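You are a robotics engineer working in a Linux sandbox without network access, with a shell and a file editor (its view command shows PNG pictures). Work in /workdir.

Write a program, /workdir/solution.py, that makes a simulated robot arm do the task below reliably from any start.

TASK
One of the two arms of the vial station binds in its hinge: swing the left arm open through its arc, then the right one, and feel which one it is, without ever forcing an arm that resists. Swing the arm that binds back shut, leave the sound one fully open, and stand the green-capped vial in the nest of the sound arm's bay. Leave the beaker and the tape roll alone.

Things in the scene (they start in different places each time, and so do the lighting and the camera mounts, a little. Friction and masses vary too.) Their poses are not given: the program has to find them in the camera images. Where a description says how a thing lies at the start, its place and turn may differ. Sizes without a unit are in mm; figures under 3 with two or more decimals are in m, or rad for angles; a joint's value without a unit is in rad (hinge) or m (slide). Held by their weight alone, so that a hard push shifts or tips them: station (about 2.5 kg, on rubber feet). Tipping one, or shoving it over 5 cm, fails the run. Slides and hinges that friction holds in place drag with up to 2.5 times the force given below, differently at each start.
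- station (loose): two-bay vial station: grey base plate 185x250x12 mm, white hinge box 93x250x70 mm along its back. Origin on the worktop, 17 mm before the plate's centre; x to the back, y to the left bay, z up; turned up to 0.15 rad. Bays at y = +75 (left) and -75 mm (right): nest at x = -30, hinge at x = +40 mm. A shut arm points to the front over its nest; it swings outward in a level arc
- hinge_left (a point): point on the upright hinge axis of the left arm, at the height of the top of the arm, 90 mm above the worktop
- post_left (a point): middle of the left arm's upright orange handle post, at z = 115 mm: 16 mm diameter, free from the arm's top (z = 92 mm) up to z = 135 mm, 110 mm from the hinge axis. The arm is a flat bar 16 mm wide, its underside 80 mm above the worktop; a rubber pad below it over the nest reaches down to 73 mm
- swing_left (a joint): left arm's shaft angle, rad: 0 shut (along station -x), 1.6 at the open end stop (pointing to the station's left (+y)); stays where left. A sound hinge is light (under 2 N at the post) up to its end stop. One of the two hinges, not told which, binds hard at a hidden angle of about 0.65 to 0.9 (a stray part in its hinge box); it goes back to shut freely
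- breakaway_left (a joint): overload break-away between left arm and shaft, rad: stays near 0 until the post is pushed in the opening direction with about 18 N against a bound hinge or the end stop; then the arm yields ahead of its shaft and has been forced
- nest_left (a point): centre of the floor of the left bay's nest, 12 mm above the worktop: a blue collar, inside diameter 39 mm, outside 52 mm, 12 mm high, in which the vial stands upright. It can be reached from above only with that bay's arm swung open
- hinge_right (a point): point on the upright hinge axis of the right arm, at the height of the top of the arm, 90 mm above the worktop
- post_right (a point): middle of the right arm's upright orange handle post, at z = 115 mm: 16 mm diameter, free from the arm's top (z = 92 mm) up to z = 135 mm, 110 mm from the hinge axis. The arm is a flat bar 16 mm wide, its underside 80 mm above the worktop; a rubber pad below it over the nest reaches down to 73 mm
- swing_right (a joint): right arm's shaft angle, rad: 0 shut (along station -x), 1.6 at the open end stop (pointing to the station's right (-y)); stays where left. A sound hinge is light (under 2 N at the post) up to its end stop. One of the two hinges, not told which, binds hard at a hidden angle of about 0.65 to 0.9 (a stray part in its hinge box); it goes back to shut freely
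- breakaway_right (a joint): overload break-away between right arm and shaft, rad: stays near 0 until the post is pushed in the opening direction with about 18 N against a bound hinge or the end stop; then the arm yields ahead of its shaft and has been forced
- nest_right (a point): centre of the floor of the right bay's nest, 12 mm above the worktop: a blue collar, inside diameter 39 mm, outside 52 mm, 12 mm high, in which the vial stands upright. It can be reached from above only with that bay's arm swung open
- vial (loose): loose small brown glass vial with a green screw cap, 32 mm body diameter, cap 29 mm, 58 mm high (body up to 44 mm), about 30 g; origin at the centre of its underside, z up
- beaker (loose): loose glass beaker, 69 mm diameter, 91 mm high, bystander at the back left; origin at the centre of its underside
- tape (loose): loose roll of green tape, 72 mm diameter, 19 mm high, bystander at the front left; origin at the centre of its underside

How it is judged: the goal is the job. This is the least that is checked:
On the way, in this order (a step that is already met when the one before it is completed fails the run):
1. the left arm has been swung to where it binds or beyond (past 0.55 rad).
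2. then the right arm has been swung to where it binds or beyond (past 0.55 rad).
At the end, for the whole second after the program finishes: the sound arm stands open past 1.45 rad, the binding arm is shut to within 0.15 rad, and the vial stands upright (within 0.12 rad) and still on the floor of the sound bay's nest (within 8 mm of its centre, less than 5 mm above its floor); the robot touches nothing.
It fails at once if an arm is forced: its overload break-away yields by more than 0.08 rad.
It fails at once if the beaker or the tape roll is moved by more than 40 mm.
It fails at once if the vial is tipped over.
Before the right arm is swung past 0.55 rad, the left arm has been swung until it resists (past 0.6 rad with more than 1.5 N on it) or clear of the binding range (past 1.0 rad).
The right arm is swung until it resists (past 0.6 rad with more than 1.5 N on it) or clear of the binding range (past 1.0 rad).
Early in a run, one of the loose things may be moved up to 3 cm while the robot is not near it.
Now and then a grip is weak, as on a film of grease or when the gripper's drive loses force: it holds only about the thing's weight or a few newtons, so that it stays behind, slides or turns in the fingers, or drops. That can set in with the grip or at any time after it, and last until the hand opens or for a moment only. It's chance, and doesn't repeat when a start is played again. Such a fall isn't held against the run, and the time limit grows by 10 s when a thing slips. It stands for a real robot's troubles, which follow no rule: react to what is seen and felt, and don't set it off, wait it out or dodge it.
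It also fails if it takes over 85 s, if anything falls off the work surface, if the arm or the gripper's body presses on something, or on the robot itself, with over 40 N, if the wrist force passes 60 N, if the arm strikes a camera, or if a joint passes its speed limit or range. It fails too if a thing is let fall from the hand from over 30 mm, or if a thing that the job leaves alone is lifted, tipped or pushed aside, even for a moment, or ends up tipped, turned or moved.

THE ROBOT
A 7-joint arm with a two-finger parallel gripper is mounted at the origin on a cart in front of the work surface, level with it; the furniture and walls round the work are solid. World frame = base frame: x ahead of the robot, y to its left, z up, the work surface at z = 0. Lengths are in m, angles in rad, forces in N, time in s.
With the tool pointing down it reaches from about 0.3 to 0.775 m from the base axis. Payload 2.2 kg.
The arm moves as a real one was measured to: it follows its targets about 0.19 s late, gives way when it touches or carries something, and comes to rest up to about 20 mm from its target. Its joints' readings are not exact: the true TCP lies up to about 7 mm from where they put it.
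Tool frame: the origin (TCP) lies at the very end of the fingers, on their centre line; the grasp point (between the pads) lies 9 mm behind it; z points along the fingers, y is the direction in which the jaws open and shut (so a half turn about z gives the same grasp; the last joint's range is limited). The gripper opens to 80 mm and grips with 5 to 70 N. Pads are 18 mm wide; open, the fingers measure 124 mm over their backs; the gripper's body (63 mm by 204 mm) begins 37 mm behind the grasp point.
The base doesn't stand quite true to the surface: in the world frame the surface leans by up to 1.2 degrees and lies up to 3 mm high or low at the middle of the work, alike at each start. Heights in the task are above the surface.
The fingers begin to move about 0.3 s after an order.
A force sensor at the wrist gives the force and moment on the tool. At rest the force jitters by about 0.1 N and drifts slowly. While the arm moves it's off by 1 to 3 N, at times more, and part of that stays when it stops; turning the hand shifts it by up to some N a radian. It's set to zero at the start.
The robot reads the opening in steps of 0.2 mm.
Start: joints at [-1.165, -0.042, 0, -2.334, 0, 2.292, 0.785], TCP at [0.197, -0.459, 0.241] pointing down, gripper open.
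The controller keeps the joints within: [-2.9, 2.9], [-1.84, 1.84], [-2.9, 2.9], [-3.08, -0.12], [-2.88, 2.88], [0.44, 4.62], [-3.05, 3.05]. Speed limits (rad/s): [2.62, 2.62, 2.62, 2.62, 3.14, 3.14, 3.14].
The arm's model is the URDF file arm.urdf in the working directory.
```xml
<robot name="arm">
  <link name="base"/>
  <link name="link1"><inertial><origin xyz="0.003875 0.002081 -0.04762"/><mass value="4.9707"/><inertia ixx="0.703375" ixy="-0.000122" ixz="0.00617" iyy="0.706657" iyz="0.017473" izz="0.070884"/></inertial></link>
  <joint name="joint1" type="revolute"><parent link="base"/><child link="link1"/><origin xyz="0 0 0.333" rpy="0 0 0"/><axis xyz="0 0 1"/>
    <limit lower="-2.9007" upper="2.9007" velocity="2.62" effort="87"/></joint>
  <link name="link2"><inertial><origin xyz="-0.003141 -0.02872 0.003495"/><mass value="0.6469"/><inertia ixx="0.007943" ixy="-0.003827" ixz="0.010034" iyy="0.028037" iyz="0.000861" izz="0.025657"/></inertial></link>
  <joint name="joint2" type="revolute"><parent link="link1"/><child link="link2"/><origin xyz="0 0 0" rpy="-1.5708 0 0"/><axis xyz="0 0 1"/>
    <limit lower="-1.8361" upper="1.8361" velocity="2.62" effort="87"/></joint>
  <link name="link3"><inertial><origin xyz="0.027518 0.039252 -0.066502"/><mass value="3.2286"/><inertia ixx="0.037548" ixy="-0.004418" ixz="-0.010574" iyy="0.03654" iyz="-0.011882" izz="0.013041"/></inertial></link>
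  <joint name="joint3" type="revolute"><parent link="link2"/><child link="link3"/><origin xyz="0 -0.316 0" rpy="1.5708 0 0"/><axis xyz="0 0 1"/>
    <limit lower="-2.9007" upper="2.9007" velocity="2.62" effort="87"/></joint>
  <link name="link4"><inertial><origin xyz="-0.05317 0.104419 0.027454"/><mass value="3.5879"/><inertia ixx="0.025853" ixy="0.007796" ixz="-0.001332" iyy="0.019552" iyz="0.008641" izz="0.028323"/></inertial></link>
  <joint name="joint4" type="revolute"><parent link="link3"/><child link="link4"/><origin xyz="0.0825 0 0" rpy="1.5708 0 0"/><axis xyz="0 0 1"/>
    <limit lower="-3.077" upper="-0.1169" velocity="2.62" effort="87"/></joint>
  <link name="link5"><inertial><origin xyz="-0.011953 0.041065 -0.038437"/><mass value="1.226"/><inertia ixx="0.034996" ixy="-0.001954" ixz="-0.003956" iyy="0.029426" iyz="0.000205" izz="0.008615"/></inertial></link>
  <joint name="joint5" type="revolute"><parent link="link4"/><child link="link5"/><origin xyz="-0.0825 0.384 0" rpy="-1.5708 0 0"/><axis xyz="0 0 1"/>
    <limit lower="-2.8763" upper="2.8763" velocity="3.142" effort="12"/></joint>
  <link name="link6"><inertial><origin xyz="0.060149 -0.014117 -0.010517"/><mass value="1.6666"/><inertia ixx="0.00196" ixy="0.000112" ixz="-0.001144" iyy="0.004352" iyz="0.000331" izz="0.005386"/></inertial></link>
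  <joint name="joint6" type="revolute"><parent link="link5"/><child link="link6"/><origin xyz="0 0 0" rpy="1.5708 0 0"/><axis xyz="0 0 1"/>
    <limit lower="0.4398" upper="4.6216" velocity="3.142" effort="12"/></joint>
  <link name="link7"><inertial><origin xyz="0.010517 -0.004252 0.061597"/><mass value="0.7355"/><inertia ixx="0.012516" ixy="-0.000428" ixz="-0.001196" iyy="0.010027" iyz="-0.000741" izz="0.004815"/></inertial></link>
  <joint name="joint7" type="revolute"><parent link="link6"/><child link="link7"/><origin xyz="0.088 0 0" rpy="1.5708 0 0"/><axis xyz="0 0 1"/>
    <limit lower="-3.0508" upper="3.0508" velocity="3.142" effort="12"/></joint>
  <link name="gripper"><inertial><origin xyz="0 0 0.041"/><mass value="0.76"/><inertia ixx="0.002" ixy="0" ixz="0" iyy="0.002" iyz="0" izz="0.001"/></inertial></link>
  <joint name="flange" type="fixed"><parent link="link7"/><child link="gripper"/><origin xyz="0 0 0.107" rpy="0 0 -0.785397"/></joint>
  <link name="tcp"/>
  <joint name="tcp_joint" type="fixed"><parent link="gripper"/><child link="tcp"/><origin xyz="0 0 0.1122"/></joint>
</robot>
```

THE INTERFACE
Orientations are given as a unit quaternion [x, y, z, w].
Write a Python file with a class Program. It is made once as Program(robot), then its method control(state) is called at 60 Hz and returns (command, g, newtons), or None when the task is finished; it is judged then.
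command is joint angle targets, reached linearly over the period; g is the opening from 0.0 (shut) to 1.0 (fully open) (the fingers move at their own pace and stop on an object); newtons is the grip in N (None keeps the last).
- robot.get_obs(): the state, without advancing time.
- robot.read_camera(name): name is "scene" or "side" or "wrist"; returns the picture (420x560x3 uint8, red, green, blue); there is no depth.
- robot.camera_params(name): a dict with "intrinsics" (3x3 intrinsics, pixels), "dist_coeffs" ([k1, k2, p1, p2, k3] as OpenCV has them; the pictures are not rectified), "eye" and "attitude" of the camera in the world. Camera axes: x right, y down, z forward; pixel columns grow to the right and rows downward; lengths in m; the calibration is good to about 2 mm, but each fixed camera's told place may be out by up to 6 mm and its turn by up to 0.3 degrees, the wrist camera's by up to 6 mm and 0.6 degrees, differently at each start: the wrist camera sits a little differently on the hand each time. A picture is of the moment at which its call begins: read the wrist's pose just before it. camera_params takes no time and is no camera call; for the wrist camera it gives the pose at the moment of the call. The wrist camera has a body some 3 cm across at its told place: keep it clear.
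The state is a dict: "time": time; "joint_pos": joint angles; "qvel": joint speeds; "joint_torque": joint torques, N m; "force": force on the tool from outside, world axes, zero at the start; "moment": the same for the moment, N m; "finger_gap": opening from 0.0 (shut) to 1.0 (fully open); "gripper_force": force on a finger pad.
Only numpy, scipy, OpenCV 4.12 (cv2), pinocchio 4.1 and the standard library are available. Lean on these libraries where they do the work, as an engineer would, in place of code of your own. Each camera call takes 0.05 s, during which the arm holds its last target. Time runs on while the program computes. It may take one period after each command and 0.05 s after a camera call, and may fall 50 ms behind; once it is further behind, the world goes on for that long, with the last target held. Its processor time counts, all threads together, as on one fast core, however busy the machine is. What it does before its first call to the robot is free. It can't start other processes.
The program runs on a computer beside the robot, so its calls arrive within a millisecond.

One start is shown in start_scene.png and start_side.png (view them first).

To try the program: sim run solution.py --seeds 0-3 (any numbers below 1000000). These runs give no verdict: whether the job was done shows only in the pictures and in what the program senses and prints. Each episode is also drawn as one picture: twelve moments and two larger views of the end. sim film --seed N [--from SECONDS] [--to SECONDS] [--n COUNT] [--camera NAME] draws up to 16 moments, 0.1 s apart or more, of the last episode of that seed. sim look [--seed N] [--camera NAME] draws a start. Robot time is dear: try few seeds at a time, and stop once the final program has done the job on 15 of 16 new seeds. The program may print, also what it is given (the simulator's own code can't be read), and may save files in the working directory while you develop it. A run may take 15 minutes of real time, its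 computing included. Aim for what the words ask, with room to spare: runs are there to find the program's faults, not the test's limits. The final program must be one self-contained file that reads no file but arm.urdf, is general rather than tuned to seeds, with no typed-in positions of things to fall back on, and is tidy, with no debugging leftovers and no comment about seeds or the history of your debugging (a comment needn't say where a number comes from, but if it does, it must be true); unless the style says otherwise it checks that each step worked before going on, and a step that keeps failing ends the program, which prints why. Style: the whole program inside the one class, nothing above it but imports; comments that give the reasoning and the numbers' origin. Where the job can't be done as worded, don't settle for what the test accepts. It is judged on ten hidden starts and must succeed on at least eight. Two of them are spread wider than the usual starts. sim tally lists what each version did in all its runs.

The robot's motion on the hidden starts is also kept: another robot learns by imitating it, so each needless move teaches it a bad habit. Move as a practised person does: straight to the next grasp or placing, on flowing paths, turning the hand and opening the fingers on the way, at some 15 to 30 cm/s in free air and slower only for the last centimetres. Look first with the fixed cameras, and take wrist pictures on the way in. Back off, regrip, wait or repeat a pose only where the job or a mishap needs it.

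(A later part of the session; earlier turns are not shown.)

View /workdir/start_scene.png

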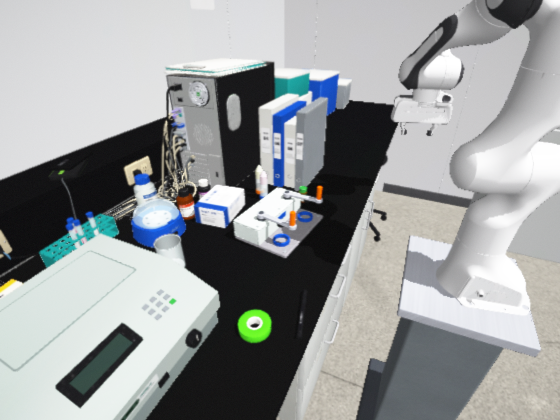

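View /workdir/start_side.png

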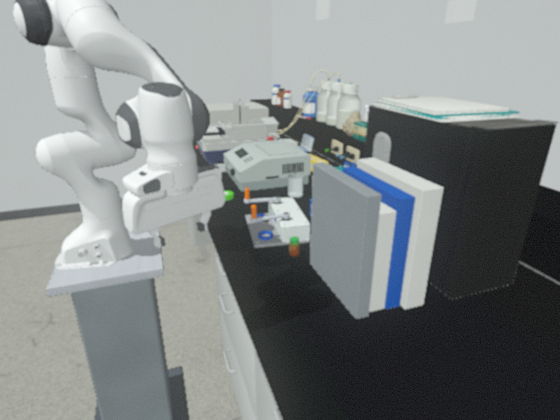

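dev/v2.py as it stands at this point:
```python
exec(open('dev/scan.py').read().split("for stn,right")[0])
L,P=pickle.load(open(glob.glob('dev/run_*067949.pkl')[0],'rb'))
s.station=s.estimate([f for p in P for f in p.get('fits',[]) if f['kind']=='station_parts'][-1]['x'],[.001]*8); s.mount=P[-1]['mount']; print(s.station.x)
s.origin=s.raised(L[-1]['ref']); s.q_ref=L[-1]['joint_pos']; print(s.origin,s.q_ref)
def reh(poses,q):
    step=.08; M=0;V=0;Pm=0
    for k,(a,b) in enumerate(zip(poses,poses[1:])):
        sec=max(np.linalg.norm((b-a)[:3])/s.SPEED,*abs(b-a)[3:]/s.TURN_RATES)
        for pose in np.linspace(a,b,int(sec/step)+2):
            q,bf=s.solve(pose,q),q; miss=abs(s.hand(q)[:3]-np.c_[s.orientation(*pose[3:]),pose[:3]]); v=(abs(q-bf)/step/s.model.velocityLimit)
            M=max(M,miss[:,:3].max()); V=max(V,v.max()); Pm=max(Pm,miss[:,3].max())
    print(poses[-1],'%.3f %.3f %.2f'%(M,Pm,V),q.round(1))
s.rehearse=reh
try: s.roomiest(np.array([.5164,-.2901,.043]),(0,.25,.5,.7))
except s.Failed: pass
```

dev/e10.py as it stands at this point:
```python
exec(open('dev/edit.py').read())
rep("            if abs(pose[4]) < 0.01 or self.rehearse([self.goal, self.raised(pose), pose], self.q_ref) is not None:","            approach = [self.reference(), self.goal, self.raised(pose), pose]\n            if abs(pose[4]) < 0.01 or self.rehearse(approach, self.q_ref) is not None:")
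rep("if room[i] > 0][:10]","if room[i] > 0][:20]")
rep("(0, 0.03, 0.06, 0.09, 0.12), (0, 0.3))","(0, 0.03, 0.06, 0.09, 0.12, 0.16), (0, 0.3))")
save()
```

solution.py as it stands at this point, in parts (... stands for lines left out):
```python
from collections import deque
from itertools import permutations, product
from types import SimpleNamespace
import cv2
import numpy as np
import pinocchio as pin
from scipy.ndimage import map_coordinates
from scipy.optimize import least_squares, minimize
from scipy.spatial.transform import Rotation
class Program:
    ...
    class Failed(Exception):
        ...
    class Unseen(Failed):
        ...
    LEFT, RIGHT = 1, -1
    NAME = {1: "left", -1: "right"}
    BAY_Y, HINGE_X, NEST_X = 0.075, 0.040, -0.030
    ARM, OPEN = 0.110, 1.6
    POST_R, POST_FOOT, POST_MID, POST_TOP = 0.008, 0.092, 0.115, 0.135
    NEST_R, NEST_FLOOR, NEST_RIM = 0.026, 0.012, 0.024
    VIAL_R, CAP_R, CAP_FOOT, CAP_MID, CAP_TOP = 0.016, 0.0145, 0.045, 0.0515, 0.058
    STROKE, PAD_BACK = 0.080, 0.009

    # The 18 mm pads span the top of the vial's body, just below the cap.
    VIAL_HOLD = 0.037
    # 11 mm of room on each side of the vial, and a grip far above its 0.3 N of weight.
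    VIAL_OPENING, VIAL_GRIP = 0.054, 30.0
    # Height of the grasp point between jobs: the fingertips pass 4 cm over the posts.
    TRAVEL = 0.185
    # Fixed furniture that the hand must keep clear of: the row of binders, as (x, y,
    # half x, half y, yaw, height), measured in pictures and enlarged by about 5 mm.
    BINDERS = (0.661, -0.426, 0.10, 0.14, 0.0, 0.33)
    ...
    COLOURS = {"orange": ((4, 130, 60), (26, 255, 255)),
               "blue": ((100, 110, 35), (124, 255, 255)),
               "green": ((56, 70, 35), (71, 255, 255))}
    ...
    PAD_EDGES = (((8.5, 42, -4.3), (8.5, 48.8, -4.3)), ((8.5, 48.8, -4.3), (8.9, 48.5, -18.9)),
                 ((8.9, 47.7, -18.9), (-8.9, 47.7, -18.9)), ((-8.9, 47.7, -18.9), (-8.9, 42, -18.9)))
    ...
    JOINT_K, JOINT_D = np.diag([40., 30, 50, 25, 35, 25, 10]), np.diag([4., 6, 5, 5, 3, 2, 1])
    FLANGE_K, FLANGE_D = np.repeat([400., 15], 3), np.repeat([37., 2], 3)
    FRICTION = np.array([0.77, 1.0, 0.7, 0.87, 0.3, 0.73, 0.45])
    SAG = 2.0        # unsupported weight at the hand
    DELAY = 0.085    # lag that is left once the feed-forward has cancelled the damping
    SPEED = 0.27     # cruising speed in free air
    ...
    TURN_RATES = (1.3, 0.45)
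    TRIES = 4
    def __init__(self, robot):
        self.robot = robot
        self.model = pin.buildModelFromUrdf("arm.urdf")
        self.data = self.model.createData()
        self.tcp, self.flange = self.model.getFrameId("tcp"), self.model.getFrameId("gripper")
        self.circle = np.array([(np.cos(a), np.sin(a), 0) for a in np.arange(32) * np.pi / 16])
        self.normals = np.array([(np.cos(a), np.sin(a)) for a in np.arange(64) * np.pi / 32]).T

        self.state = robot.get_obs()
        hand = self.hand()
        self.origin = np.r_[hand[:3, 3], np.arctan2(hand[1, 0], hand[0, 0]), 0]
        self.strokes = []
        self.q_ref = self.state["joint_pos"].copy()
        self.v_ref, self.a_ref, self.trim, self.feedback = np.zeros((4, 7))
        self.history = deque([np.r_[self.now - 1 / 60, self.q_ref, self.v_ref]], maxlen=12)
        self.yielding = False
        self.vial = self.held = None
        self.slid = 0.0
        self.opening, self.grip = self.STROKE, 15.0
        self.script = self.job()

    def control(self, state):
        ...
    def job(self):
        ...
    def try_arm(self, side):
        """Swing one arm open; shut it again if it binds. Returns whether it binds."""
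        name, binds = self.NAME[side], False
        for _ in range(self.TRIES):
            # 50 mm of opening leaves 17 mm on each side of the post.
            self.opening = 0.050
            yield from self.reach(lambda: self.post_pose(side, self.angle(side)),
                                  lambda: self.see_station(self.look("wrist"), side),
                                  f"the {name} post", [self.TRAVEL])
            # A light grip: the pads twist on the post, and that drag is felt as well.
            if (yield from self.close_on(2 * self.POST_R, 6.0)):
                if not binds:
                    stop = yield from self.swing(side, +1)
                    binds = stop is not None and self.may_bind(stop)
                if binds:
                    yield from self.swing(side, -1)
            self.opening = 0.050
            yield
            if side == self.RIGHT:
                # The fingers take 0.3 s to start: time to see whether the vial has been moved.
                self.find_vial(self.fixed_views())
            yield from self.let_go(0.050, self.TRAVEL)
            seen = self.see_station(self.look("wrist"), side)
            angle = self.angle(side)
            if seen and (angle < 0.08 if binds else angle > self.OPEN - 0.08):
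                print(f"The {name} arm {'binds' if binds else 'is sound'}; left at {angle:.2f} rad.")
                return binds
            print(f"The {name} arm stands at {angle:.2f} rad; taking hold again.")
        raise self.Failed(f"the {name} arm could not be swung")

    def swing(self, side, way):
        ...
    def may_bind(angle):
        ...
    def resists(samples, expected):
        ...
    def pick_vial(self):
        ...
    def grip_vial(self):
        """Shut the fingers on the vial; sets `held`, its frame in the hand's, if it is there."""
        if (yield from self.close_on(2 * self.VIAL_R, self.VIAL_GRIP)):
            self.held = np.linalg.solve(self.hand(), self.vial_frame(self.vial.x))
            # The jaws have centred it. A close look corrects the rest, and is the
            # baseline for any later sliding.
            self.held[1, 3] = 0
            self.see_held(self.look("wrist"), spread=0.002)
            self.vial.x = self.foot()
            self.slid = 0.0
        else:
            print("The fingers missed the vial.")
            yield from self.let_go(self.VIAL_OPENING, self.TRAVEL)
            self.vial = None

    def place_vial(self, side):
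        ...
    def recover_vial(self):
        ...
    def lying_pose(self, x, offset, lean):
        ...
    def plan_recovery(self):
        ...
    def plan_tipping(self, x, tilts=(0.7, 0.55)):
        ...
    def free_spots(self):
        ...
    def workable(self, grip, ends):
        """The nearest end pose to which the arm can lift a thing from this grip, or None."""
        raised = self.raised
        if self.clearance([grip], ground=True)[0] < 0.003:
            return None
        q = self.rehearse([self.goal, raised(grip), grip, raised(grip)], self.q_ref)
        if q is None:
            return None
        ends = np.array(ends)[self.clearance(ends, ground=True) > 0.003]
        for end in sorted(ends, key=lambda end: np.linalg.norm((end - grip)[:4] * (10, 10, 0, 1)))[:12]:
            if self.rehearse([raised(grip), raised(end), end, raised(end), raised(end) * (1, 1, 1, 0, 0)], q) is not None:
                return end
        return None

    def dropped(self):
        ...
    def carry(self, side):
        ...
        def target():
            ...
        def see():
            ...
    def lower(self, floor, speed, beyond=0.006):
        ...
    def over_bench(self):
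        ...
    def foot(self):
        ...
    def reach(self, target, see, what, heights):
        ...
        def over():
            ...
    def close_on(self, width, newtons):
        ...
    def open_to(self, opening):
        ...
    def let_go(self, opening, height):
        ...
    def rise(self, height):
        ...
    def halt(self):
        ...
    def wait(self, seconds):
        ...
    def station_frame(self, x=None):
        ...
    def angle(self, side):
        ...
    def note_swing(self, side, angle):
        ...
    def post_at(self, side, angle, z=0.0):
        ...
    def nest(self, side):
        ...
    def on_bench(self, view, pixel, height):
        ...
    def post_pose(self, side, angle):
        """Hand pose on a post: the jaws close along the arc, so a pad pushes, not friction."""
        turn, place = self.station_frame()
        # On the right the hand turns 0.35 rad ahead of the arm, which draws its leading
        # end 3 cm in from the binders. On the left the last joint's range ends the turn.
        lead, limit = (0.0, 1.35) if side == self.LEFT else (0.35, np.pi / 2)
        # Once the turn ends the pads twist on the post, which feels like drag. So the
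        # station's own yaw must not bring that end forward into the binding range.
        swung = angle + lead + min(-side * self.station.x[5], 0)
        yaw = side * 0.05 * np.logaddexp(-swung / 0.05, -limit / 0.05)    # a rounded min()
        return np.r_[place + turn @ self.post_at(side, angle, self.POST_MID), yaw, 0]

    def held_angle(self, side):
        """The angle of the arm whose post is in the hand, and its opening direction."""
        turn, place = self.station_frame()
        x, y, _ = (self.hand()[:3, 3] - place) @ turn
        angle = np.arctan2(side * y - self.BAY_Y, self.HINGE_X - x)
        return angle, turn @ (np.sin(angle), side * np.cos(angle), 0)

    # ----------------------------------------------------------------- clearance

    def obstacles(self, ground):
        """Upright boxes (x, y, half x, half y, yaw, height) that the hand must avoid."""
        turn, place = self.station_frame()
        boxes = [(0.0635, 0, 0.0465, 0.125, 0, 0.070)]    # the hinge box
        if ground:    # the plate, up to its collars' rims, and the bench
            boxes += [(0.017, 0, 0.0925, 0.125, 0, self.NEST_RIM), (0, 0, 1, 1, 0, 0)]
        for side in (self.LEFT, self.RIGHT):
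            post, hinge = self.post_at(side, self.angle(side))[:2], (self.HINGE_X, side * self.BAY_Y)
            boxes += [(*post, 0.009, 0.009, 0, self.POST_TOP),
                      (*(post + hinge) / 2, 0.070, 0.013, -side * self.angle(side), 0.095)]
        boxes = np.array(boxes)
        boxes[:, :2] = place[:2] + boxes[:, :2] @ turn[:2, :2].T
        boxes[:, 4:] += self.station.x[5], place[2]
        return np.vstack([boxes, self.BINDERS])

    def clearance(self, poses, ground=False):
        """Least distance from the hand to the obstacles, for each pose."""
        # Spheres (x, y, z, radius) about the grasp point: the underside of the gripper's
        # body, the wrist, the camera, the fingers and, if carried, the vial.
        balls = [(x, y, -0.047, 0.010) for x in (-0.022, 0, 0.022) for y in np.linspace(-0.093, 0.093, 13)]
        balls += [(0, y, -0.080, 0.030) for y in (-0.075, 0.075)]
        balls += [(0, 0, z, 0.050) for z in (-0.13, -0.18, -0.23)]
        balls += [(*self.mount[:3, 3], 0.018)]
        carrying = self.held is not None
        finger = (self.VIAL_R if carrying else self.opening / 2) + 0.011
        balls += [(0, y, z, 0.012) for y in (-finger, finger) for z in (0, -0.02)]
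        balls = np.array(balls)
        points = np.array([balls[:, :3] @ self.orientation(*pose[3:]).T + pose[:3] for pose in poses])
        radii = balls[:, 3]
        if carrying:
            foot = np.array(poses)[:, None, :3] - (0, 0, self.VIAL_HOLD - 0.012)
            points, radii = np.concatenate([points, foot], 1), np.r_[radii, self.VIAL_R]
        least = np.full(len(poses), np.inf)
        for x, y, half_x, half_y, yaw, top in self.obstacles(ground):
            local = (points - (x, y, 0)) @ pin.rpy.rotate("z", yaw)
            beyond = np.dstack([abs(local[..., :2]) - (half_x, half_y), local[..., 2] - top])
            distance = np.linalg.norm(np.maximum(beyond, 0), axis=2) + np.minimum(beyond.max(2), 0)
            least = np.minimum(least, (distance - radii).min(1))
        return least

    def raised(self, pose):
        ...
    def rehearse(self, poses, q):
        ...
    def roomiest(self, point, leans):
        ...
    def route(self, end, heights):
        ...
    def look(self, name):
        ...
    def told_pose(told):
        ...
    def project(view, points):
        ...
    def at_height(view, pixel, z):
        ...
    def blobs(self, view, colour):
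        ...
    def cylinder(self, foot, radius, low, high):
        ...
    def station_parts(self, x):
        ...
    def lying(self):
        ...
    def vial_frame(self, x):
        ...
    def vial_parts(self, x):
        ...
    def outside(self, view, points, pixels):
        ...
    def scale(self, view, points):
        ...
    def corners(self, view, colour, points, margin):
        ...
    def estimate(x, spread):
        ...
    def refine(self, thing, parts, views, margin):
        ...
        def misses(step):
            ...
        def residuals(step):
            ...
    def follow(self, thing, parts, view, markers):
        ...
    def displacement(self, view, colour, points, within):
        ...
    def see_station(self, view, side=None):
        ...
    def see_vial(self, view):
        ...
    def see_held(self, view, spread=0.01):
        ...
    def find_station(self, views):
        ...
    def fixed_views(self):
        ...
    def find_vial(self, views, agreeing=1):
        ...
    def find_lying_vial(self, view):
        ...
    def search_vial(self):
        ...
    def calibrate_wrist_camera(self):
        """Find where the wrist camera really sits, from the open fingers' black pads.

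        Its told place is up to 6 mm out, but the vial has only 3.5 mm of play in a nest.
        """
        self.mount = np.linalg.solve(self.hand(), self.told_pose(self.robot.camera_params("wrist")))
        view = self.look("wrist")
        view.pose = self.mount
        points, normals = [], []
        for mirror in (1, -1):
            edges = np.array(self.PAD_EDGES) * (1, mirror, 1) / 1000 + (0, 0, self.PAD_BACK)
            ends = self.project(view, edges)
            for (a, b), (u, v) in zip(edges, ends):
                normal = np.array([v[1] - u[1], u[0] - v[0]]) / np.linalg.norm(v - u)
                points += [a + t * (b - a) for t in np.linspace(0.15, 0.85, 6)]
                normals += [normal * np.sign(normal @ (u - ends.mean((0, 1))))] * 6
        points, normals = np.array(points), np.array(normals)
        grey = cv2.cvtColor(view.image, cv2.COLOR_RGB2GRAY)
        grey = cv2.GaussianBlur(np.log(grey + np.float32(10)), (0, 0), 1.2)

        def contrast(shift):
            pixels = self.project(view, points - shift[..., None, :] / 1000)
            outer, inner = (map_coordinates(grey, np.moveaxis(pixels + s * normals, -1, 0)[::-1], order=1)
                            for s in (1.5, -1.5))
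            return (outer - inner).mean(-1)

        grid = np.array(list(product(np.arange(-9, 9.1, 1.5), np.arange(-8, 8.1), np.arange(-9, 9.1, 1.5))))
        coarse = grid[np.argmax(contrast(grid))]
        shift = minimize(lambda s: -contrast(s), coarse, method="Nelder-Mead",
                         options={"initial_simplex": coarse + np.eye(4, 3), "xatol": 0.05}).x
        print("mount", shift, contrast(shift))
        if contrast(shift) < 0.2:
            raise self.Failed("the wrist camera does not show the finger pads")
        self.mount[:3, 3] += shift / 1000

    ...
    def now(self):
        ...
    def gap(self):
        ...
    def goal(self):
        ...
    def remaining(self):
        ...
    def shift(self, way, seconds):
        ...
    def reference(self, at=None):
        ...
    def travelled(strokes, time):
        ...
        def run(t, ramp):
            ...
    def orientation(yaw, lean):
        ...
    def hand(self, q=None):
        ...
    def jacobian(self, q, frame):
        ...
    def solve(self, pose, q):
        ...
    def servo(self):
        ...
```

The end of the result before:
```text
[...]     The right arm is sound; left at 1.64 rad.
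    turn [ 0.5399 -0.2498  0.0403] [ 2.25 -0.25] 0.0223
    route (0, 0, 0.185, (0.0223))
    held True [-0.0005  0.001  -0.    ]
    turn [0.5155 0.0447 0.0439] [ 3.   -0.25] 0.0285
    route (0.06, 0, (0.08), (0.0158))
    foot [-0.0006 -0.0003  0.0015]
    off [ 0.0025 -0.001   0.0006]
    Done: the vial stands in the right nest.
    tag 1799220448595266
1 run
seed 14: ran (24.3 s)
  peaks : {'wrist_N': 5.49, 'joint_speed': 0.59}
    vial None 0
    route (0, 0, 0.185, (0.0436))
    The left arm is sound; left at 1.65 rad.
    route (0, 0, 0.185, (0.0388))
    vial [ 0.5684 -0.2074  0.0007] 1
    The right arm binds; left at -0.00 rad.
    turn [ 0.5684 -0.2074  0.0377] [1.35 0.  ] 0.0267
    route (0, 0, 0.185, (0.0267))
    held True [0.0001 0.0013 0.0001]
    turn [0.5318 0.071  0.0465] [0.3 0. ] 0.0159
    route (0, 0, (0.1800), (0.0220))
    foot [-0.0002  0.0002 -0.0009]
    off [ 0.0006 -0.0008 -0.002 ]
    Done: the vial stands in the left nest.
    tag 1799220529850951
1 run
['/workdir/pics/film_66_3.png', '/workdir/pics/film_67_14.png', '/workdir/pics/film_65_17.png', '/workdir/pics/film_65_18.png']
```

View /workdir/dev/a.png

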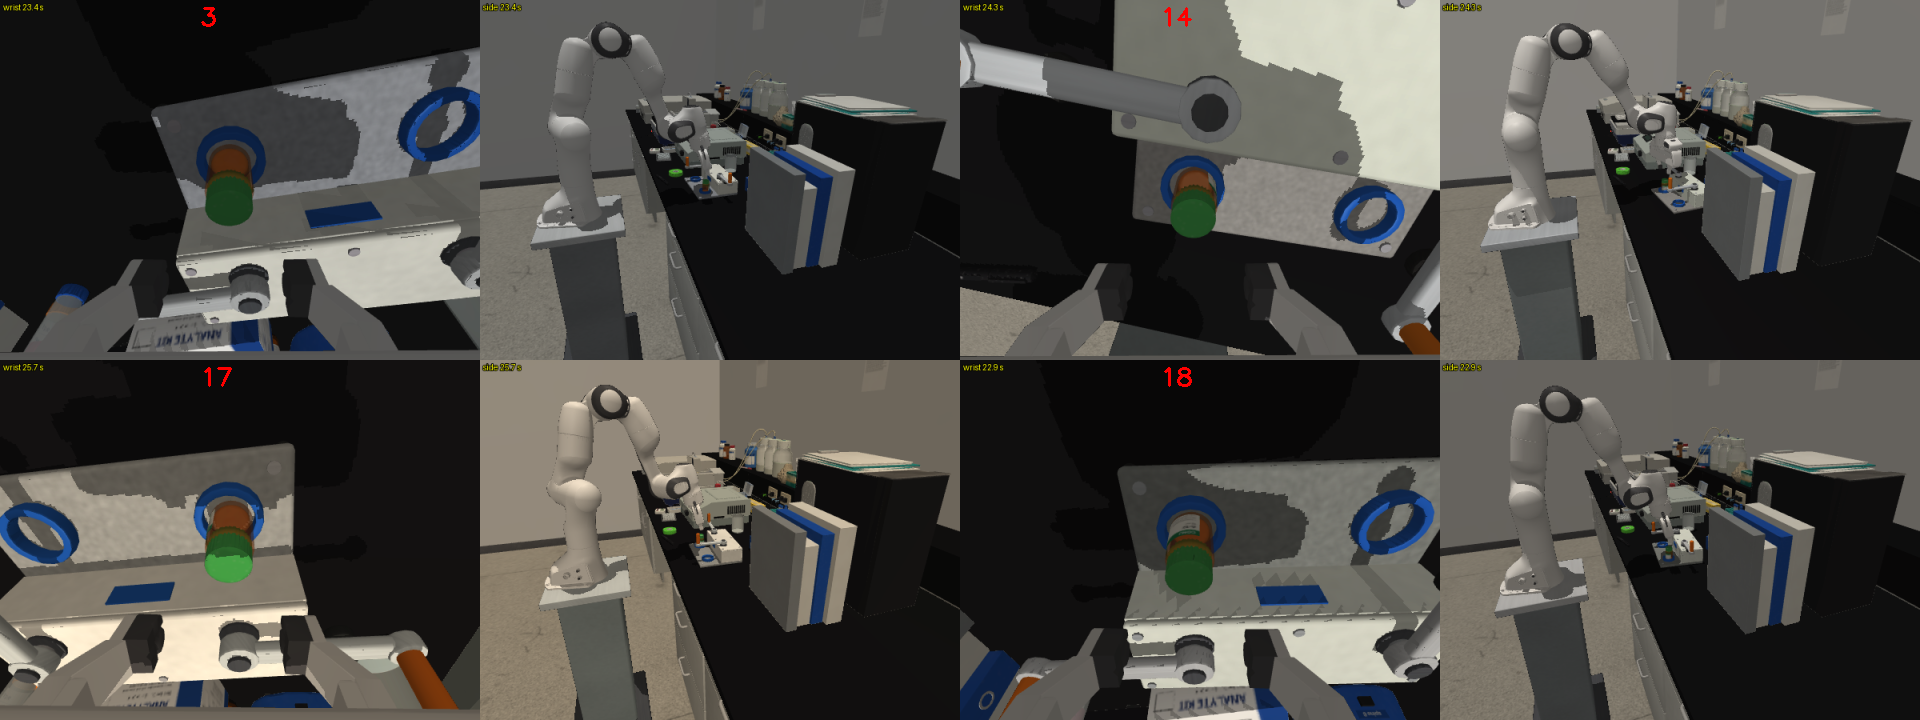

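```bash
cd /workdir; cat > dev/v2.py <<'E'
exec(open('dev/scan.py').read().split("for stn,right")[0])
p=D[0]['side'][0]
for nm,u in dict(front_top=(1075,262),slope_top=(1182,208),back_top=(1362,190),front_bot=(1078,335)).items():
    px=((u[0]-960)/4+210,u[1]/4+110); r=ray(p,px)[0]; print(nm,p['eye']+r*(.41-p['eye'][1])/r[1])
p=D[0]['scene'][0]; print(plane(p,(345/4+130,970/4+80),0))
for u in ((345,850),(140,710)):
    r=ray(p,(u[0]/4+130,u[1]/4+80))[0]; print('scene',p['eye']+r*(.41-p['eye'][1])/r[1])
X=[]
for f in glob.glob('dev/run_*'):
    L,P=pickle.load(open(f,'rb')); X.append([f for p in P for f in p.get('fits',[]) if f['kind']=='station_parts'][4]['x'][[0,1,5]])
print(np.min(X,0),np.max(X,0))
s.obstacles=lambda g:np.array([s.BINDERS]); s.opening=.05
for x in (.48,.53,.59):
  for y in (-.04,-.06,-.08):
    o=[]
    for yaw in (-.15,.15):
      s.station=s.estimate([x,y,0,0,0,yaw,0,0],[.001]*8)
      o.append([round(s.clearance([s.post_pose(-1,a)+(0,0,0,0,l) for a in np.linspace(0,1.6,17)]).min()*1e3) for l in (0,-.2,-.4)])
    print(x,y,o)
E
python3 dev/v2.py
```

```text
front_top [0.5099 0.41   0.0881]
slope_top [0.6392 0.41   0.1362]
back_top [0.8657 0.41   0.1324]
front_bot [0.5077 0.41   0.0005]
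[[0.5156 0.367  0.    ]]
scene [0.4641 0.41   0.1526]
scene [0.5727 0.41   0.1969]
[ 0.4942 -0.038  -0.1415] [0.5766 0.1598 0.1411]
0.48 -0.04 [[25, 34, 45], [20, 31, 40]]
0.48 -0.06 [[5, 14, 25], [1, 11, 20]]
0.48 -0.08 [[-15, -6, 5], [-19, -8, 1]]
0.53 -0.04 [[9, 28, 37], [18, 28, 37]]
0.53 -0.06 [[-10, 8, 17], [-2, 8, 17]]
0.53 -0.08 [[-27, -12, -3], [-22, -12, -3]]
0.59 -0.04 [[7, 28, 37], [18, 28, 37]]
0.59 -0.06 [[-13, 8, 17], [-2, 8, 17]]
0.59 -0.08 [[-33, -12, -3], [-22, -12, -3]]
```

```bash
cd /workdir; cat > dev/e13.py <<'E'
exec(open('dev/edit.py').read())
rep("self.post_at(side, angle, self.POST_MID), yaw, 0]","self.post_at(side, angle, self.POST_HOLD), yaw, self.post_lean]")
rep("    # The 18 mm pads span the top of the vial's body, just below the cap.\n    VIAL_HOLD = 0.037\n",
"    # The 18 mm pads span the top of a post, which keeps the hand's body above the\n    # bench's instruments, and the top of the vial's body, just below the cap.\n    POST_HOLD, VIAL_HOLD = 0.122, 0.037\n")
rep("        name, binds = self.NAME[side], False\n","        name, binds = self.NAME[side], False\n        self.choose_post_lean(side)\n")
rep("    def held_angle(self",'''    def choose_post_lean(self, side):
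        """Upright, unless the hand must lean toward the hinge to pass the binders by 15 mm."""
        for self.post_lean in (0.0, -0.2, -0.4):
            arc = [self.post_pose(side, angle) for angle in np.linspace(0, self.OPEN, 12)]
            if self.clearance(arc, [self.BINDERS]).min() > 0.015:
                break

    def held_angle(self''')
rep("self.slid = 0.0\n        self.opening, self.grip = self.STROKE, 15.0","self.slid = self.post_lean = 0.0\n        self.opening, self.grip = self.STROKE, None")
rep("def obstacles(self, ground):","def obstacles(self, ground=False):")
rep("def clearance(self, poses, ground=False):","def clearance(self, poses, boxes=None):")
rep("in self.obstacles(ground):","in self.obstacles() if boxes is None else boxes:")
rep("        raised = self.raised\n","        raised, boxes = self.raised, self.obstacles(ground=True)\n")
rep("self.clearance([grip], ground=True)","self.clearance([grip], boxes)")
rep("self.clearance(ends, ground=True)","self.clearance(ends, boxes)")
rep('''        if contrast(shift) < 0.2:
            raise self.Failed("the wrist camera does not show the finger pads")
        self.mount[:3, 3] += shift / 1000''','''        # Well-lit pads give about 0.7. Without them the told place has to do.
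        if contrast(shift) > 0.25:
            self.mount[:3, 3] += shift / 1000''')
s=re.sub(r'\n *(if not seen or np.linalg.norm\(shift.x\) > 0.0005: )?print\("(mount|station|vial|lying|held|turn|route|foot|off)",.*','',s)
s=re.sub(r'\n *note = bow.*','',s)
save()
E
python3 dev/e13.py; cat solution.py; awk 'length>120' solution.py
```

```text
from collections import deque
from itertools import permutations, product
from types import SimpleNamespace

import cv2
import numpy as np
import pinocchio as pin
from scipy.ndimage import map_coordinates
from scipy.optimize import least_squares, minimize
from scipy.spatial.transform import Rotation


class Program:
    """Feel out both arms of the vial station, then stand the vial in the sound bay.

    The job is one generator that yields once per control period. It steers a smooth
    reference pose (grasp point x, y, z, hand yaw, hand lean), which servo() turns into
    joint targets. Lengths are in m, angles in rad, forces in N.
    """

    class Failed(Exception):
        """A step that cannot be completed; ends the program."""

    class Unseen(Failed):
        """The hand has arrived over a thing that its camera does not show."""

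    # Sizes from the task description. A side is +1 (left bay) or -1 (right bay).
    LEFT, RIGHT = 1, -1
    NAME = {1: "left", -1: "right"}
    BAY_Y, HINGE_X, NEST_X = 0.075, 0.040, -0.030
    ARM, OPEN = 0.110, 1.6
    POST_R, POST_FOOT, POST_MID, POST_TOP = 0.008, 0.092, 0.115, 0.135
    NEST_R, NEST_FLOOR, NEST_RIM = 0.026, 0.012, 0.024
    VIAL_R, CAP_R, CAP_FOOT, CAP_MID, CAP_TOP = 0.016, 0.0145, 0.045, 0.0515, 0.058
    STROKE, PAD_BACK = 0.080, 0.009

    # The 18 mm pads span the top of a post, which keeps the hand's body above the
    # bench's instruments, and the top of the vial's body, just below the cap.
    POST_HOLD, VIAL_HOLD = 0.122, 0.037
    # 11 mm of room on each side of the vial, and a grip far above its 0.3 N of weight.
    VIAL_OPENING, VIAL_GRIP = 0.054, 30.0
    # Height of the grasp point between jobs: the fingertips pass 4 cm over the posts.
    TRAVEL = 0.185
    # Fixed furniture that the hand must keep clear of: the row of binders, as (x, y,
    # half x, half y, yaw, height), measured in pictures and enlarged by about 5 mm.
    BINDERS = (0.661, -0.426, 0.10, 0.14, 0.0, 0.33)

    # OpenCV HSV ranges, wide in brightness because the arm casts hard shadows.
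    COLOURS = {"orange": ((4, 130, 60), (26, 255, 255)),
               "blue": ((100, 110, 35), (124, 255, 255)),
               "green": ((56, 70, 35), (71, 255, 255))}
    # Straight edges of one open finger's black pad in the tool frame (mm), fitted to
    # wrist pictures: the tip, the two seams with the grey finger, and the heel.
    PAD_EDGES = (((8.5, 42, -4.3), (8.5, 48.8, -4.3)), ((8.5, 48.8, -4.3), (8.9, 48.5, -18.9)),
                 ((8.9, 47.7, -18.9), (-8.9, 47.7, -18.9)), ((-8.9, 47.7, -18.9), (-8.9, 42, -18.9)))

    # The arm acts as joint springs plus a spring at the flange, with dry friction.
    # These values fit the tracking errors of free-air moves.
    JOINT_K, JOINT_D = np.diag([40., 30, 50, 25, 35, 25, 10]), np.diag([4., 6, 5, 5, 3, 2, 1])
    FLANGE_K, FLANGE_D = np.repeat([400., 15], 3), np.repeat([37., 2], 3)
    FRICTION = np.array([0.77, 1.0, 0.7, 0.87, 0.3, 0.73, 0.45])
    SAG = 2.0        # unsupported weight at the hand
    DELAY = 0.085    # lag that is left once the feed-forward has cancelled the damping

    SPEED = 0.27     # cruising speed in free air
    # Rates of yaw and lean on the way; leaning asks more of the joints.
    TURN_RATES = (1.3, 0.45)
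    TRIES = 4

    def __init__(self, robot):
        self.robot = robot
        self.model = pin.buildModelFromUrdf("arm.urdf")
        self.data = self.model.createData()
        self.tcp, self.flange = self.model.getFrameId("tcp"), self.model.getFrameId("gripper")
        self.circle = np.array([(np.cos(a), np.sin(a), 0) for a in np.arange(32) * np.pi / 16])
        self.normals = np.array([(np.cos(a), np.sin(a)) for a in np.arange(64) * np.pi / 32]).T

        self.state = robot.get_obs()
        hand = self.hand()
        self.origin = np.r_[hand[:3, 3], np.arctan2(hand[1, 0], hand[0, 0]), 0]
        self.strokes = []
        self.q_ref = self.state["joint_pos"].copy()
        self.v_ref, self.a_ref, self.trim, self.feedback = np.zeros((4, 7))
        self.history = deque([np.r_[self.now - 1 / 60, self.q_ref, self.v_ref]], maxlen=12)
        self.yielding = False
        self.vial = self.held = None
        self.slid = self.post_lean = 0.0
        self.opening, self.grip = self.STROKE, None
        self.script = self.job()

    def control(self, state):
        self.state = state
        try:
            next(self.script)
        except StopIteration:
            return None
        except self.Failed as reason:
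            print(f"Stopped: {reason}")
            return None
        return self.servo(), self.opening / self.STROKE, self.grip

    # ------------------------------------------------------------------ the job

    def job(self):
        self.calibrate_wrist_camera()
        views = [self.look("scene"), self.look("side")]
        self.find_station(views)
        self.find_vial(views)
        yield
        binds = {}
        for side in (self.LEFT, self.RIGHT):
            binds[side] = yield from self.try_arm(side)
        if binds[self.LEFT] == binds[self.RIGHT]:
            raise self.Failed("both arms felt alike, so the sound bay is not known")
        sound = self.RIGHT if binds[self.LEFT] else self.LEFT
        # Standing a fallen vial up takes up to two rounds of its own.
        for _ in range(self.TRIES + 2):
            try:
                if self.held is None:
                    yield from self.pick_vial()
            except self.Unseen as reason:
                print(f"Searching again: {reason}.")
                self.vial = None
            if self.held is not None and (yield from self.place_vial(sound)):
                print(f"Done: the vial stands in the {self.NAME[sound]} nest.")
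                return
        raise self.Failed("the vial could not be stood in its nest")

    def try_arm(self, side):
        """Swing one arm open; shut it again if it binds. Returns whether it binds."""
        name, binds = self.NAME[side], False
        self.choose_post_lean(side)
        for _ in range(self.TRIES):
            # 50 mm of opening leaves 17 mm on each side of the post.
            self.opening = 0.050
            yield from self.reach(lambda: self.post_pose(side, self.angle(side)),
                                  lambda: self.see_station(self.look("wrist"), side),
                                  f"the {name} post", [self.TRAVEL])
            # A light grip: the pads twist on the post, and that drag is felt as well.
            if (yield from self.close_on(2 * self.POST_R, 6.0)):
                if not binds:
                    stop = yield from self.swing(side, +1)
                    binds = stop is not None and self.may_bind(stop)
                if binds:
                    yield from self.swing(side, -1)
            self.opening = 0.050
            yield
            if side == self.RIGHT:
                # The fingers take 0.3 s to start: time to see whether the vial has been moved.
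                self.find_vial(self.fixed_views())
            yield from self.let_go(0.050, self.TRAVEL)
            seen = self.see_station(self.look("wrist"), side)
            angle = self.angle(side)
            if seen and (angle < 0.08 if binds else angle > self.OPEN - 0.08):
                print(f"The {name} arm {'binds' if binds else 'is sound'}; left at {angle:.2f} rad.")
                return binds
            print(f"The {name} arm stands at {angle:.2f} rad; taking hold again.")
        raise self.Failed(f"the {name} arm could not be swung")

    def swing(self, side, way):
        """Swing the held arm open (+1) or shut (-1) until it resists.

        Returns the angle at which it did, or None if the post was lost or the arc ran out.
        """
        # Brisk where the arc is free; 4 cm/s where it may bind and 3 cm/s into a stop.
        # Against the arm's 500 N/m that builds force at only about 20 N/s.
        pace = (((0.35, 0.58, 0.98, 1.15, 1.32, 1.55), (1.0, 0.38, 0.38, 1.0, 1.0, 0.27)) if way > 0
                else ((0.06, 0.35), (0.27, 1.2)))
        wanted, rate, before = self.held_angle(side)[0], 0.0, self.now
        samples, stop = deque(maxlen=36), None
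        while -0.2 < wanted < self.OPEN + 0.2 and abs(self.gap - 2 * self.POST_R) < 0.006:
            yield
            dt, before = self.now - before, self.now
            rate = min(rate + 3.0 * dt, np.interp(wanted, *pace))
            step = way * rate * dt
            self.origin += self.post_pose(side, wanted + step) - self.post_pose(side, wanted)
            wanted += step

            angle, tangent = self.held_angle(side)
            samples.append((way * angle, way * wanted, way * (self.unloaded - self.state["force"]) @ tangent))
            if self.resists(np.array(samples), self.may_bind(angle) or angle > 1.45 if way > 0 else angle < 0.15):
                stop = angle
                break
            # Past an end of the arc it can only be the station that is moving.
            if angle > self.OPEN + 0.025 if way > 0 else angle < -0.035:
                break
        # Take most of the load off at once; the rest keeps the arm from springing back.
        angle = self.held_angle(side)[0]
        self.shift(0.6 * (self.post_pose(side, angle) - self.post_pose(side, wanted)), 0.35)
        self.note_swing(side, angle)
        return stop

    @staticmethod
    def may_bind(angle):
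        """The stated 0.65 to 0.9 rad, with room for the angle's error."""
        return 0.55 < angle < 1.05

    @staticmethod
    def resists(samples, expected):
        """Whether the latest (angle, wanted angle, push) samples show the arm resisting.

        The sensor is a few N off in motion, so the push is compared with the drag just
        before. A full stall can't be waited for: 5.5 N on an open arm was seen to turn
        the whole station. So a 2 N rise counts if the hand is held back at the same time.
        """
        push = samples[-5:, 2].mean()
        if expected and len(samples) >= 8:
            moved, ordered, _ = samples[-1] - samples[-8]
            # Just after the start there is no history; a sound hinge drags with under 2 N.
            rise = push - (np.median(samples[:-8, 2]) if len(samples) > 24 else 2.0)
            if rise > 4.0 or (rise > 2.0 and moved < 0.6 * ordered):
                return True
        # Half the break-away's 18 N ends the push wherever it is met.
        return push > 9.0

    def pick_vial(self):
        """Go to the vial and grip it; if it has fallen over, stand it up first."""
        if self.vial is None:
            # Let a fallen vial come to rest first.
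            yield from self.wait(self.remaining + 0.5)
            self.search_vial()
        if self.lying():
            yield from self.recover_vial()
            return
        self.opening = self.VIAL_OPENING
        hold = np.array([0, 0, self.VIAL_HOLD])
        # Leaning draws the hand's body back from things that stand close to the vial.
        turn = self.roomiest(self.vial.x + hold, leans=(0.0, 0.25, -0.25, 0.45, -0.45, 0.7))
        yield from self.reach(lambda: np.r_[self.vial.x + hold, turn],
                              lambda: self.see_vial(self.look("wrist")), "the vial", [self.TRAVEL])
        yield from self.grip_vial()

    def grip_vial(self):
        """Shut the fingers on the vial; sets `held`, its frame in the hand's, if it is there."""
        if (yield from self.close_on(2 * self.VIAL_R, self.VIAL_GRIP)):
            self.held = np.linalg.solve(self.hand(), self.vial_frame(self.vial.x))
            # The jaws have centred it. A close look corrects the rest, and is the
            # baseline for any later sliding.
            self.held[1, 3] = 0
            self.see_held(self.look("wrist"), spread=0.002)
            self.vial.x = self.foot()
            self.slid = 0.0
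        else:
            print("The fingers missed the vial.")
            yield from self.let_go(self.VIAL_OPENING, self.TRAVEL)
            self.vial = None

    def place_vial(self, side):
        """Carry the vial to a nest and stand it there. Returns whether it stands there."""
        for _ in self.carry(side):
            yield
            if self.dropped():
                print("The vial has dropped.")
                self.halt()
                break
            weak = self.state["gripper_force"] < 0.3 * self.VIAL_GRIP or self.slid > 0.004
            # Over the station there is nowhere nearer to put it than the nest itself.
            if weak and self.over_bench():
                print("The grip has gone weak; setting the vial down to take hold again.")
                self.halt()
                floor = self.vial.x[2]
                yield from self.lower(floor, 0.15, beyond=0.001)
                if self.dropped():
                    break
                self.vial, self.held = self.estimate(np.r_[self.foot()[:2], floor], [0.003] * 3), None
                yield from self.open_to(self.VIAL_OPENING)
                self.shift(np.r_[self.vial.x + (0, 0, self.VIAL_HOLD) - self.goal[:3], 0, 0], 0.5)
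                yield from self.grip_vial()
                return False

        foot, self.held = self.foot(), None
        at_nest = np.linalg.norm((foot - self.nest(side))[:2]) < 0.02
        self.vial = self.estimate(self.nest(side) if at_nest else np.r_[foot[:2], self.vial.x[2]], [0.007] * 3)
        yield from self.let_go(self.VIAL_OPENING, max(self.goal[2], 0.12) if at_nest else self.TRAVEL)
        yield from self.wait(self.remaining)
        if not self.see_vial(self.look("wrist")):
            self.vial = None
            return False
        # On the collar's rim it would stand 12 mm too high; askew, its cap would be off centre.
        off = self.vial.x - self.nest(side)
        return np.hypot(*off[:2]) < 0.007 and abs(off[2]) < 0.008

    def recover_vial(self):
        """One move toward standing a fallen vial up: tip it upright, or first lay it handier."""
        print("The vial lies on its side; picking it up.")
        self.opening = self.VIAL_OPENING
        yield from self.wait(self.remaining)
        offset, lean, end, upright = self.plan_recovery()
        yield from self.reach(lambda: self.lying_pose(self.vial.x, offset, lean),
                              lambda: self.see_vial(self.look("wrist")), "the vial", [self.TRAVEL])
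        if (yield from self.close_on(2 * self.VIAL_R, self.VIAL_GRIP)):
            self.held = np.linalg.solve(self.hand(), self.vial_frame(self.vial.x))
            self.held[1, 3] = 0
            yield from self.reach(lambda: end + (0, 0, 0.02, 0, 0), lambda: True, "the bench", [self.TRAVEL])
            yield from self.lower(self.vial.x[2] - upright * self.VIAL_R, 0.035)
        if self.held is None or self.dropped():
            self.vial = None
        elif upright:
            self.vial = self.estimate(self.foot(), [0.005] * 3)
        else:
            axis = (self.hand() @ self.held)[:3, 2]
            self.vial = self.estimate(np.r_[self.foot() + self.CAP_MID * axis, np.arctan2(axis[1], axis[0])],
< truncated lines 303-808 >
... root.T
        return good

    def follow(self, thing, parts, view, markers):
        """Update a thing from one wrist picture. `markers` are its solid-coloured parts."""
        # The joint readings err differently from place to place, so older pictures
        # count for less the farther the camera has gone since.
        eye = view.pose[:3, 3]
        gone = 0 if thing.eye is None else np.linalg.norm(eye - thing.eye)
        thing.eye = eye
        thing.cov[:3, :3] += np.diag(0.0003 + np.array([0.02, 0.02, 0.01]) * gone) ** 2
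        # The thing may have been moved by 3 cm: if its markers show elsewhere, try there first.
        shifts = [self.displacement(view, *parts(thing.x)[i], 0.05) for i in markers]
        shifts = [shift for shift in shifts if shift is not None]
        if shifts and min(np.linalg.norm(shifts, axis=1)) > 0.008:
            moved = SimpleNamespace(x=thing.x.copy(), cov=thing.cov.copy())
            moved.x[:2] += np.mean(shifts, axis=0)
            moved.cov[:2, :2] += np.eye(2) * 0.01 ** 2
            good = self.refine(moved, parts, [view], 0.010)
            if len(good) >= len(markers):
                thing.x, thing.cov = moved.x, moved.cov
                return good
        return self.refine(thing, parts, [view], 0.010)

    def displacement(self, view, colour, points, within):
        """Level offset from a part in full view to the nearest patch of its size, or None."""
        hull = cv2.convexHull(self.project(view, points).astype(np.float32))[:, 0]
        if np.any((hull < 0) | (hull > view.image.shape[1::-1])):
            return None
        z, area = points[:, 2].mean(), cv2.contourArea(hull)
        expected = self.at_height(view, (hull.min(0) + hull.max(0)) / 2, z)
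        shifts = [(self.at_height(view, (blob.outline.min(0) + blob.outline.max(0)) / 2, z) - expected)[:2]
                  for blob in self.blobs(view, colour) if 0.65 < blob.area / area < 1.5]
        return min((s for s in shifts if np.linalg.norm(s) < within), key=np.linalg.norm, default=None)

    def see_station(self, view, side=None):
        """Returns whether the picture showed a side's post or, with no side, a collar."""
        self.station.cov[3:, 3:] += np.eye(5) * 0.002 ** 2
        good = self.follow(self.station, self.station_parts, view, markers=(0, 1))
        return bool(good & {self.LEFT: {0}, self.RIGHT: {1}, None: {2, 3}}[side])

    def see_vial(self, view):
        return bool(self.follow(self.vial, self.vial_parts, view, markers=(0,)))

    def see_held(self, view, spread=0.01):
        """Update where the vial sits in the hand, then blank it out of the picture."""
        frame = view.pose @ np.linalg.solve(self.mount, self.held)
        turn, foot = frame[:3, :3], frame[:3, 3]
        cap = self.vial_parts(np.zeros(3))[0][1]
        # It is free mainly to slide along its own axis.
        shift = self.estimate(np.zeros(3), [0.001, 0.001, spread])
        seen = self.refine(shift, lambda x: [("green", foot + (cap + x) @ turn.T)], [view], 0.015)
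        self.held[:3, 3] += self.held[:3, :3] @ shift.x
        self.slid -= shift.x[2]
        # Its brown glass would pass for a post.
        body = foot + self.cylinder(shift.x, self.VIAL_R + 0.002, -0.003, self.CAP_TOP) @ turn.T
        cv2.fillConvexPoly(view.hsv, cv2.convexHull(self.project(view, body).astype(np.int32)), (0, 0, 0))

    def find_station(self, views):
        """Find the station in the fixed cameras: two posts 150 mm apart over two collars."""
        best, votes = None, 3
        for view in views:
            posts = [self.at_height(view, blob.centre, self.POST_MID) for blob in self.blobs(view, "orange")]
            for left, right in permutations([p for p in posts if 0.25 < np.hypot(*p[:2]) < 0.85], 2):
                dx, dy, _ = left - right
                yaw = np.arctan2(-dx, dy)
                if abs(np.hypot(dx, dy) - 2 * self.BAY_Y) > 0.045 or abs(yaw) > 0.6:
                    continue
                place = (left + right)[:2] / 2 + (self.ARM - self.HINGE_X) * np.array([np.cos(yaw), np.sin(yaw)])
                x = np.r_[place, 0, 0, 0, yaw, 0.05, 0.05]
                count = sum(self.corners(v, *part, 0.015) is not None for v in views for part in self.station_parts(x))
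                if count > votes:
                    best, votes = x, count
        if best is None:
            raise self.Failed("the fixed cameras do not show the station")
        self.station = self.estimate(best, [0.02, 0.02, 0.003, 0.005, 0.005, 0.1, 0.06, 0.06])
        self.refine(self.station, self.station_parts, views, 0.015)
        # What the cameras' and the joints' stated errors and the bench's lean leave open.
        self.station = self.estimate(self.station.x, [0.01, 0.01, 0.006, 0.015, 0.015, 0.05, 0.06, 0.06])

    def fixed_views(self):
        """Pictures from the fixed cameras, brought in line with the arm's own frame.

        The two can disagree by 2 cm. The station, known from the wrist, shows by how much.
        """
        views, parts = [self.look("scene"), self.look("side")], self.station_parts(self.station.x)
        for view in views:
            error = self.estimate([0, 0], [0.015, 0.015])
            self.refine(error, lambda x: [(colour, points + (*x, 0)) for colour, points in parts], [view], 0.025)
            view.pose[:2, 3] -= error.x
        return views

    def find_vial(self, views, agreeing=1):
        """Look for the standing vial by a green patch of its cap's size; else keep what is known."""
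        best, most = None, agreeing - 1
        for view in views:
            for blob in self.blobs(view, "green"):
                x = self.on_bench(view, blob.centre, self.CAP_MID) - (0, 0, self.CAP_MID)
                if not 0.25 < np.hypot(*x[:2]) < 0.8:
                    continue
                shifts = [self.displacement(v, *self.vial_parts(x)[0], 0.035) for v in views]
                shifts = [shift for shift in shifts if shift is not None]
                if len(shifts) > most:
                    best, most = x + np.r_[np.mean(shifts, axis=0), 0], len(shifts)
        if best is not None:
            self.vial = self.estimate(best, [0.012, 0.012, 0.005])

    def find_lying_vial(self, view):
        """Look for a cap at bench level, with the brown body to one side of it."""
        brown, most = cv2.inRange(view.hsv, *self.COLOURS["orange"]), 0.2
        body = np.vstack([self.cylinder(np.zeros(3), 0.6 * self.VIAL_R, z, z + 0.005)[::4]
                          for z in np.arange(0, 0.04, 0.01)])
        for blob in self.blobs(view, "green"):
            cap = self.on_bench(view, blob.centre, self.VIAL_R)
            if not 0.25 < np.hypot(*cap[:2]) < 0.8:
                continue
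            guesses = np.array([np.r_[cap, heading] for heading in np.arange(-np.pi, np.pi, np.pi / 18)])
            pixels = np.array([self.project(view, frame[:3, 3] + body @ frame[:3, :3].T)
                               for frame in map(self.vial_frame, guesses)])
            shares = map_coordinates(brown, pixels.T[::-1], order=0).mean(0) / 255
            guess = guesses[np.argmax(shares)]
            # Seen through the body, only a crescent of the cap is green.
            size = blob.area / (2 * self.CAP_R * self.scale(view, cap[None])) ** 2
            if shares.max() > most and 0.2 < size < 1.4:
                self.vial, most = self.estimate(guess, [0.01, 0.01, 0.003, 0.2]), shares.max()

    def search_vial(self):
        """Find a lost vial. It stands if both fixed cameras agree on that; else try lying first."""
        views = self.fixed_views()
        self.find_vial(views, agreeing=2)
        for view in [self.look("wrist")] + views:
            if self.vial is None:
                self.find_lying_vial(view)
        if self.vial is None:
            self.find_vial(views)
        if self.vial is None:
            raise self.Failed("no camera shows the vial")

    def calibrate_wrist_camera(self):
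        """Find where the wrist camera really sits, from the open fingers' black pads.

        Its told place is up to 6 mm out, but the vial has only 3.5 mm of play in a nest.
        """
        self.mount = np.linalg.solve(self.hand(), self.told_pose(self.robot.camera_params("wrist")))
        view = self.look("wrist")
        view.pose = self.mount
        points, normals = [], []
        for mirror in (1, -1):
            edges = np.array(self.PAD_EDGES) * (1, mirror, 1) / 1000 + (0, 0, self.PAD_BACK)
            ends = self.project(view, edges)
            for (a, b), (u, v) in zip(edges, ends):
                normal = np.array([v[1] - u[1], u[0] - v[0]]) / np.linalg.norm(v - u)
                points += [a + t * (b - a) for t in np.linspace(0.15, 0.85, 6)]
                normals += [normal * np.sign(normal @ (u - ends.mean((0, 1))))] * 6
        points, normals = np.array(points), np.array(normals)
        grey = cv2.cvtColor(view.image, cv2.COLOR_RGB2GRAY)
        grey = cv2.GaussianBlur(np.log(grey + np.float32(10)), (0, 0), 1.2)

        def contrast(shift):
            pixels = self.project(view, points - shift[..., None, :] / 1000)
            outer, inner = (map_coordinates(grey, np.moveaxis(pixels + s * normals, -1, 0)[::-1], order=1)
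                            for s in (1.5, -1.5))
            return (outer - inner).mean(-1)

        grid = np.array(list(product(np.arange(-9, 9.1, 1.5), np.arange(-8, 8.1), np.arange(-9, 9.1, 1.5))))
        coarse = grid[np.argmax(contrast(grid))]
        shift = minimize(lambda s: -contrast(s), coarse, method="Nelder-Mead",
                         options={"initial_simplex": coarse + np.eye(4, 3), "xatol": 0.05}).x
        # Well-lit pads give about 0.7. Without them the told place has to do.
        if contrast(shift) > 0.25:
            self.mount[:3, 3] += shift / 1000

    # ------------------------------------------------------- reference and servo

    @property
    def now(self):
        return self.state["time"]

    @property
    def gap(self):
        return self.state["finger_gap"] * self.STROKE

    @property
    def goal(self):
        """Where the reference will be when all strokes have run out."""
        return self.origin + sum(way for _, _, way in self.strokes)

    @property
    def remaining(self):
        return max((start + seconds - self.now for start, seconds, _ in self.strokes), default=0.0)

    def shift(self, way, seconds):
        """Add a stroke to the reference. Strokes overlap, so paths flow round corners."""
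        self.strokes.append((self.now, seconds, np.array(way, float)))

    def reference(self, at=None):
        return self.origin + self.travelled(self.strokes, self.now if at is None else at)

    @staticmethod
    def travelled(strokes, time):
        """Each stroke cruises between two cosine speed ramps of at most 0.6 s."""
        def run(t, ramp):
            t = max(t, 0)
            return t - ramp / 2 if t > ramp else (t - ramp / np.pi * np.sin(np.pi * t / ramp)) / 2

        total = np.zeros(5)
        for start, seconds, way in strokes:
            ramp, t = min(seconds / 2, 0.6), time - start
            total += way * (run(t, ramp) - run(t - seconds + ramp, ramp)) / (seconds - ramp)
        return total

    @staticmethod
    def orientation(yaw, lean):
        """Fingers down; a positive lean tips the hand's body away from the camera's side."""
        return pin.rpy.rpyToMatrix(np.pi, -lean, yaw)

    def hand(self, q=None):
        """Pose of the grasp point, by the joint readings unless q is given."""
        pin.framesForwardKinematics(self.model, self.data, self.state["joint_pos"] if q is None else q)
        pose = self.data.oMf[self.tcp].homogeneous
        pose[:3, 3] -= self.PAD_BACK * pose[:3, 2]
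        return pose

    def jacobian(self, q, frame):
        return pin.computeFrameJacobian(self.model, self.data, q, frame, pin.LOCAL_WORLD_ALIGNED)

    def solve(self, pose, q):
        """Joint angles for a pose, from nearby ones."""
        turn = self.orientation(*pose[3:])
        # Joints 3 and 5 are made reluctant, and drift back to zero: they are only needed
        # to tip a leaning hand sideways. The damping caps joint speeds near singular poses.
        mobility = np.array([1, 1, 0.15, 1, 0.15, 1, 1])
        q = q - 0.01 * q * (mobility < 1)
        for _ in range(3):
            hand = self.hand(q)
            error = np.r_[pose[:3] - hand[:3, 3], pin.log3(turn @ hand[:3, :3].T)]
            jacobian = self.jacobian(q, self.tcp) * mobility
            q = q + mobility * (jacobian.T @ np.linalg.solve(jacobian @ jacobian.T + 1e-3 * np.eye(6), error))
        return np.clip(q, self.model.lowerPositionLimit + 0.06, self.model.upperPositionLimit - 0.06)

    def servo(self):
        """Joint targets that make the soft, late arm follow the reference."""
        self.origin += sum(way for start, seconds, way in self.strokes if start + seconds <= self.now)
        self.strokes = [(start, seconds, way) for start, seconds, way in self.strokes if start + seconds > self.now]
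        dt = max(self.now - self.history[-1][0], 1 / 60)
        v_ref = (self.solve(self.reference(), self.q_ref) - self.q_ref) / dt
        v_ref /= max(1, *abs(v_ref) / (0.75 * self.model.velocityLimit))
        q_ref = self.q_ref + v_ref * dt
        self.a_ref += 0.4 * (np.clip((v_ref - self.v_ref) / dt, -4, 4) - self.a_ref)
        self.q_ref, self.v_ref = q_ref, v_ref
        self.history.append(np.r_[self.now, q_ref, v_ref])

        times, *columns = np.array(self.history).T
        due = np.array([np.interp(self.now - self.DELAY, times, column) for column in columns])
        q = self.state["joint_pos"]
        error = due[:7] - q
        if self.yielding:
            # In contact the errors are the thing's doing: leave the arm as soft as it is.
            error, self.feedback = 0 * error, 0.9 * self.feedback
        else:
            # Gains at about a third of what the delay makes unstable.
            self.trim = np.clip(self.trim + 3.0 * error * dt, -0.04, 0.04)
            self.feedback += 0.5 * (0.7 * error + 0.04 * (due[7:] - self.state["qvel"]) - self.feedback)

        jacobian = self.jacobian(q, self.flange)
        stiffness = self.JOINT_K + jacobian.T * self.FLANGE_K @ jacobian
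        damping = self.JOINT_D + jacobian.T * self.FLANGE_D @ jacobian
        # Only 80 % of the friction is cancelled: more would make the joints hunt.
        torque = (damping @ v_ref + pin.crba(self.model, self.data, q) @ self.a_ref + self.SAG * jacobian[2]
                  + 0.8 * self.FRICTION * np.tanh((v_ref + 8 * error) / 0.015))
        command = q_ref + np.linalg.solve(stiffness, torque) + self.feedback + self.trim
        return np.clip(command, self.model.lowerPositionLimit + 0.02, self.model.upperPositionLimit - 0.02)
            if self.rehearse([raised(grip), raised(end), end, raised(end), raised(end) * (1, 1, 1, 0, 0)], q) is not None:
```

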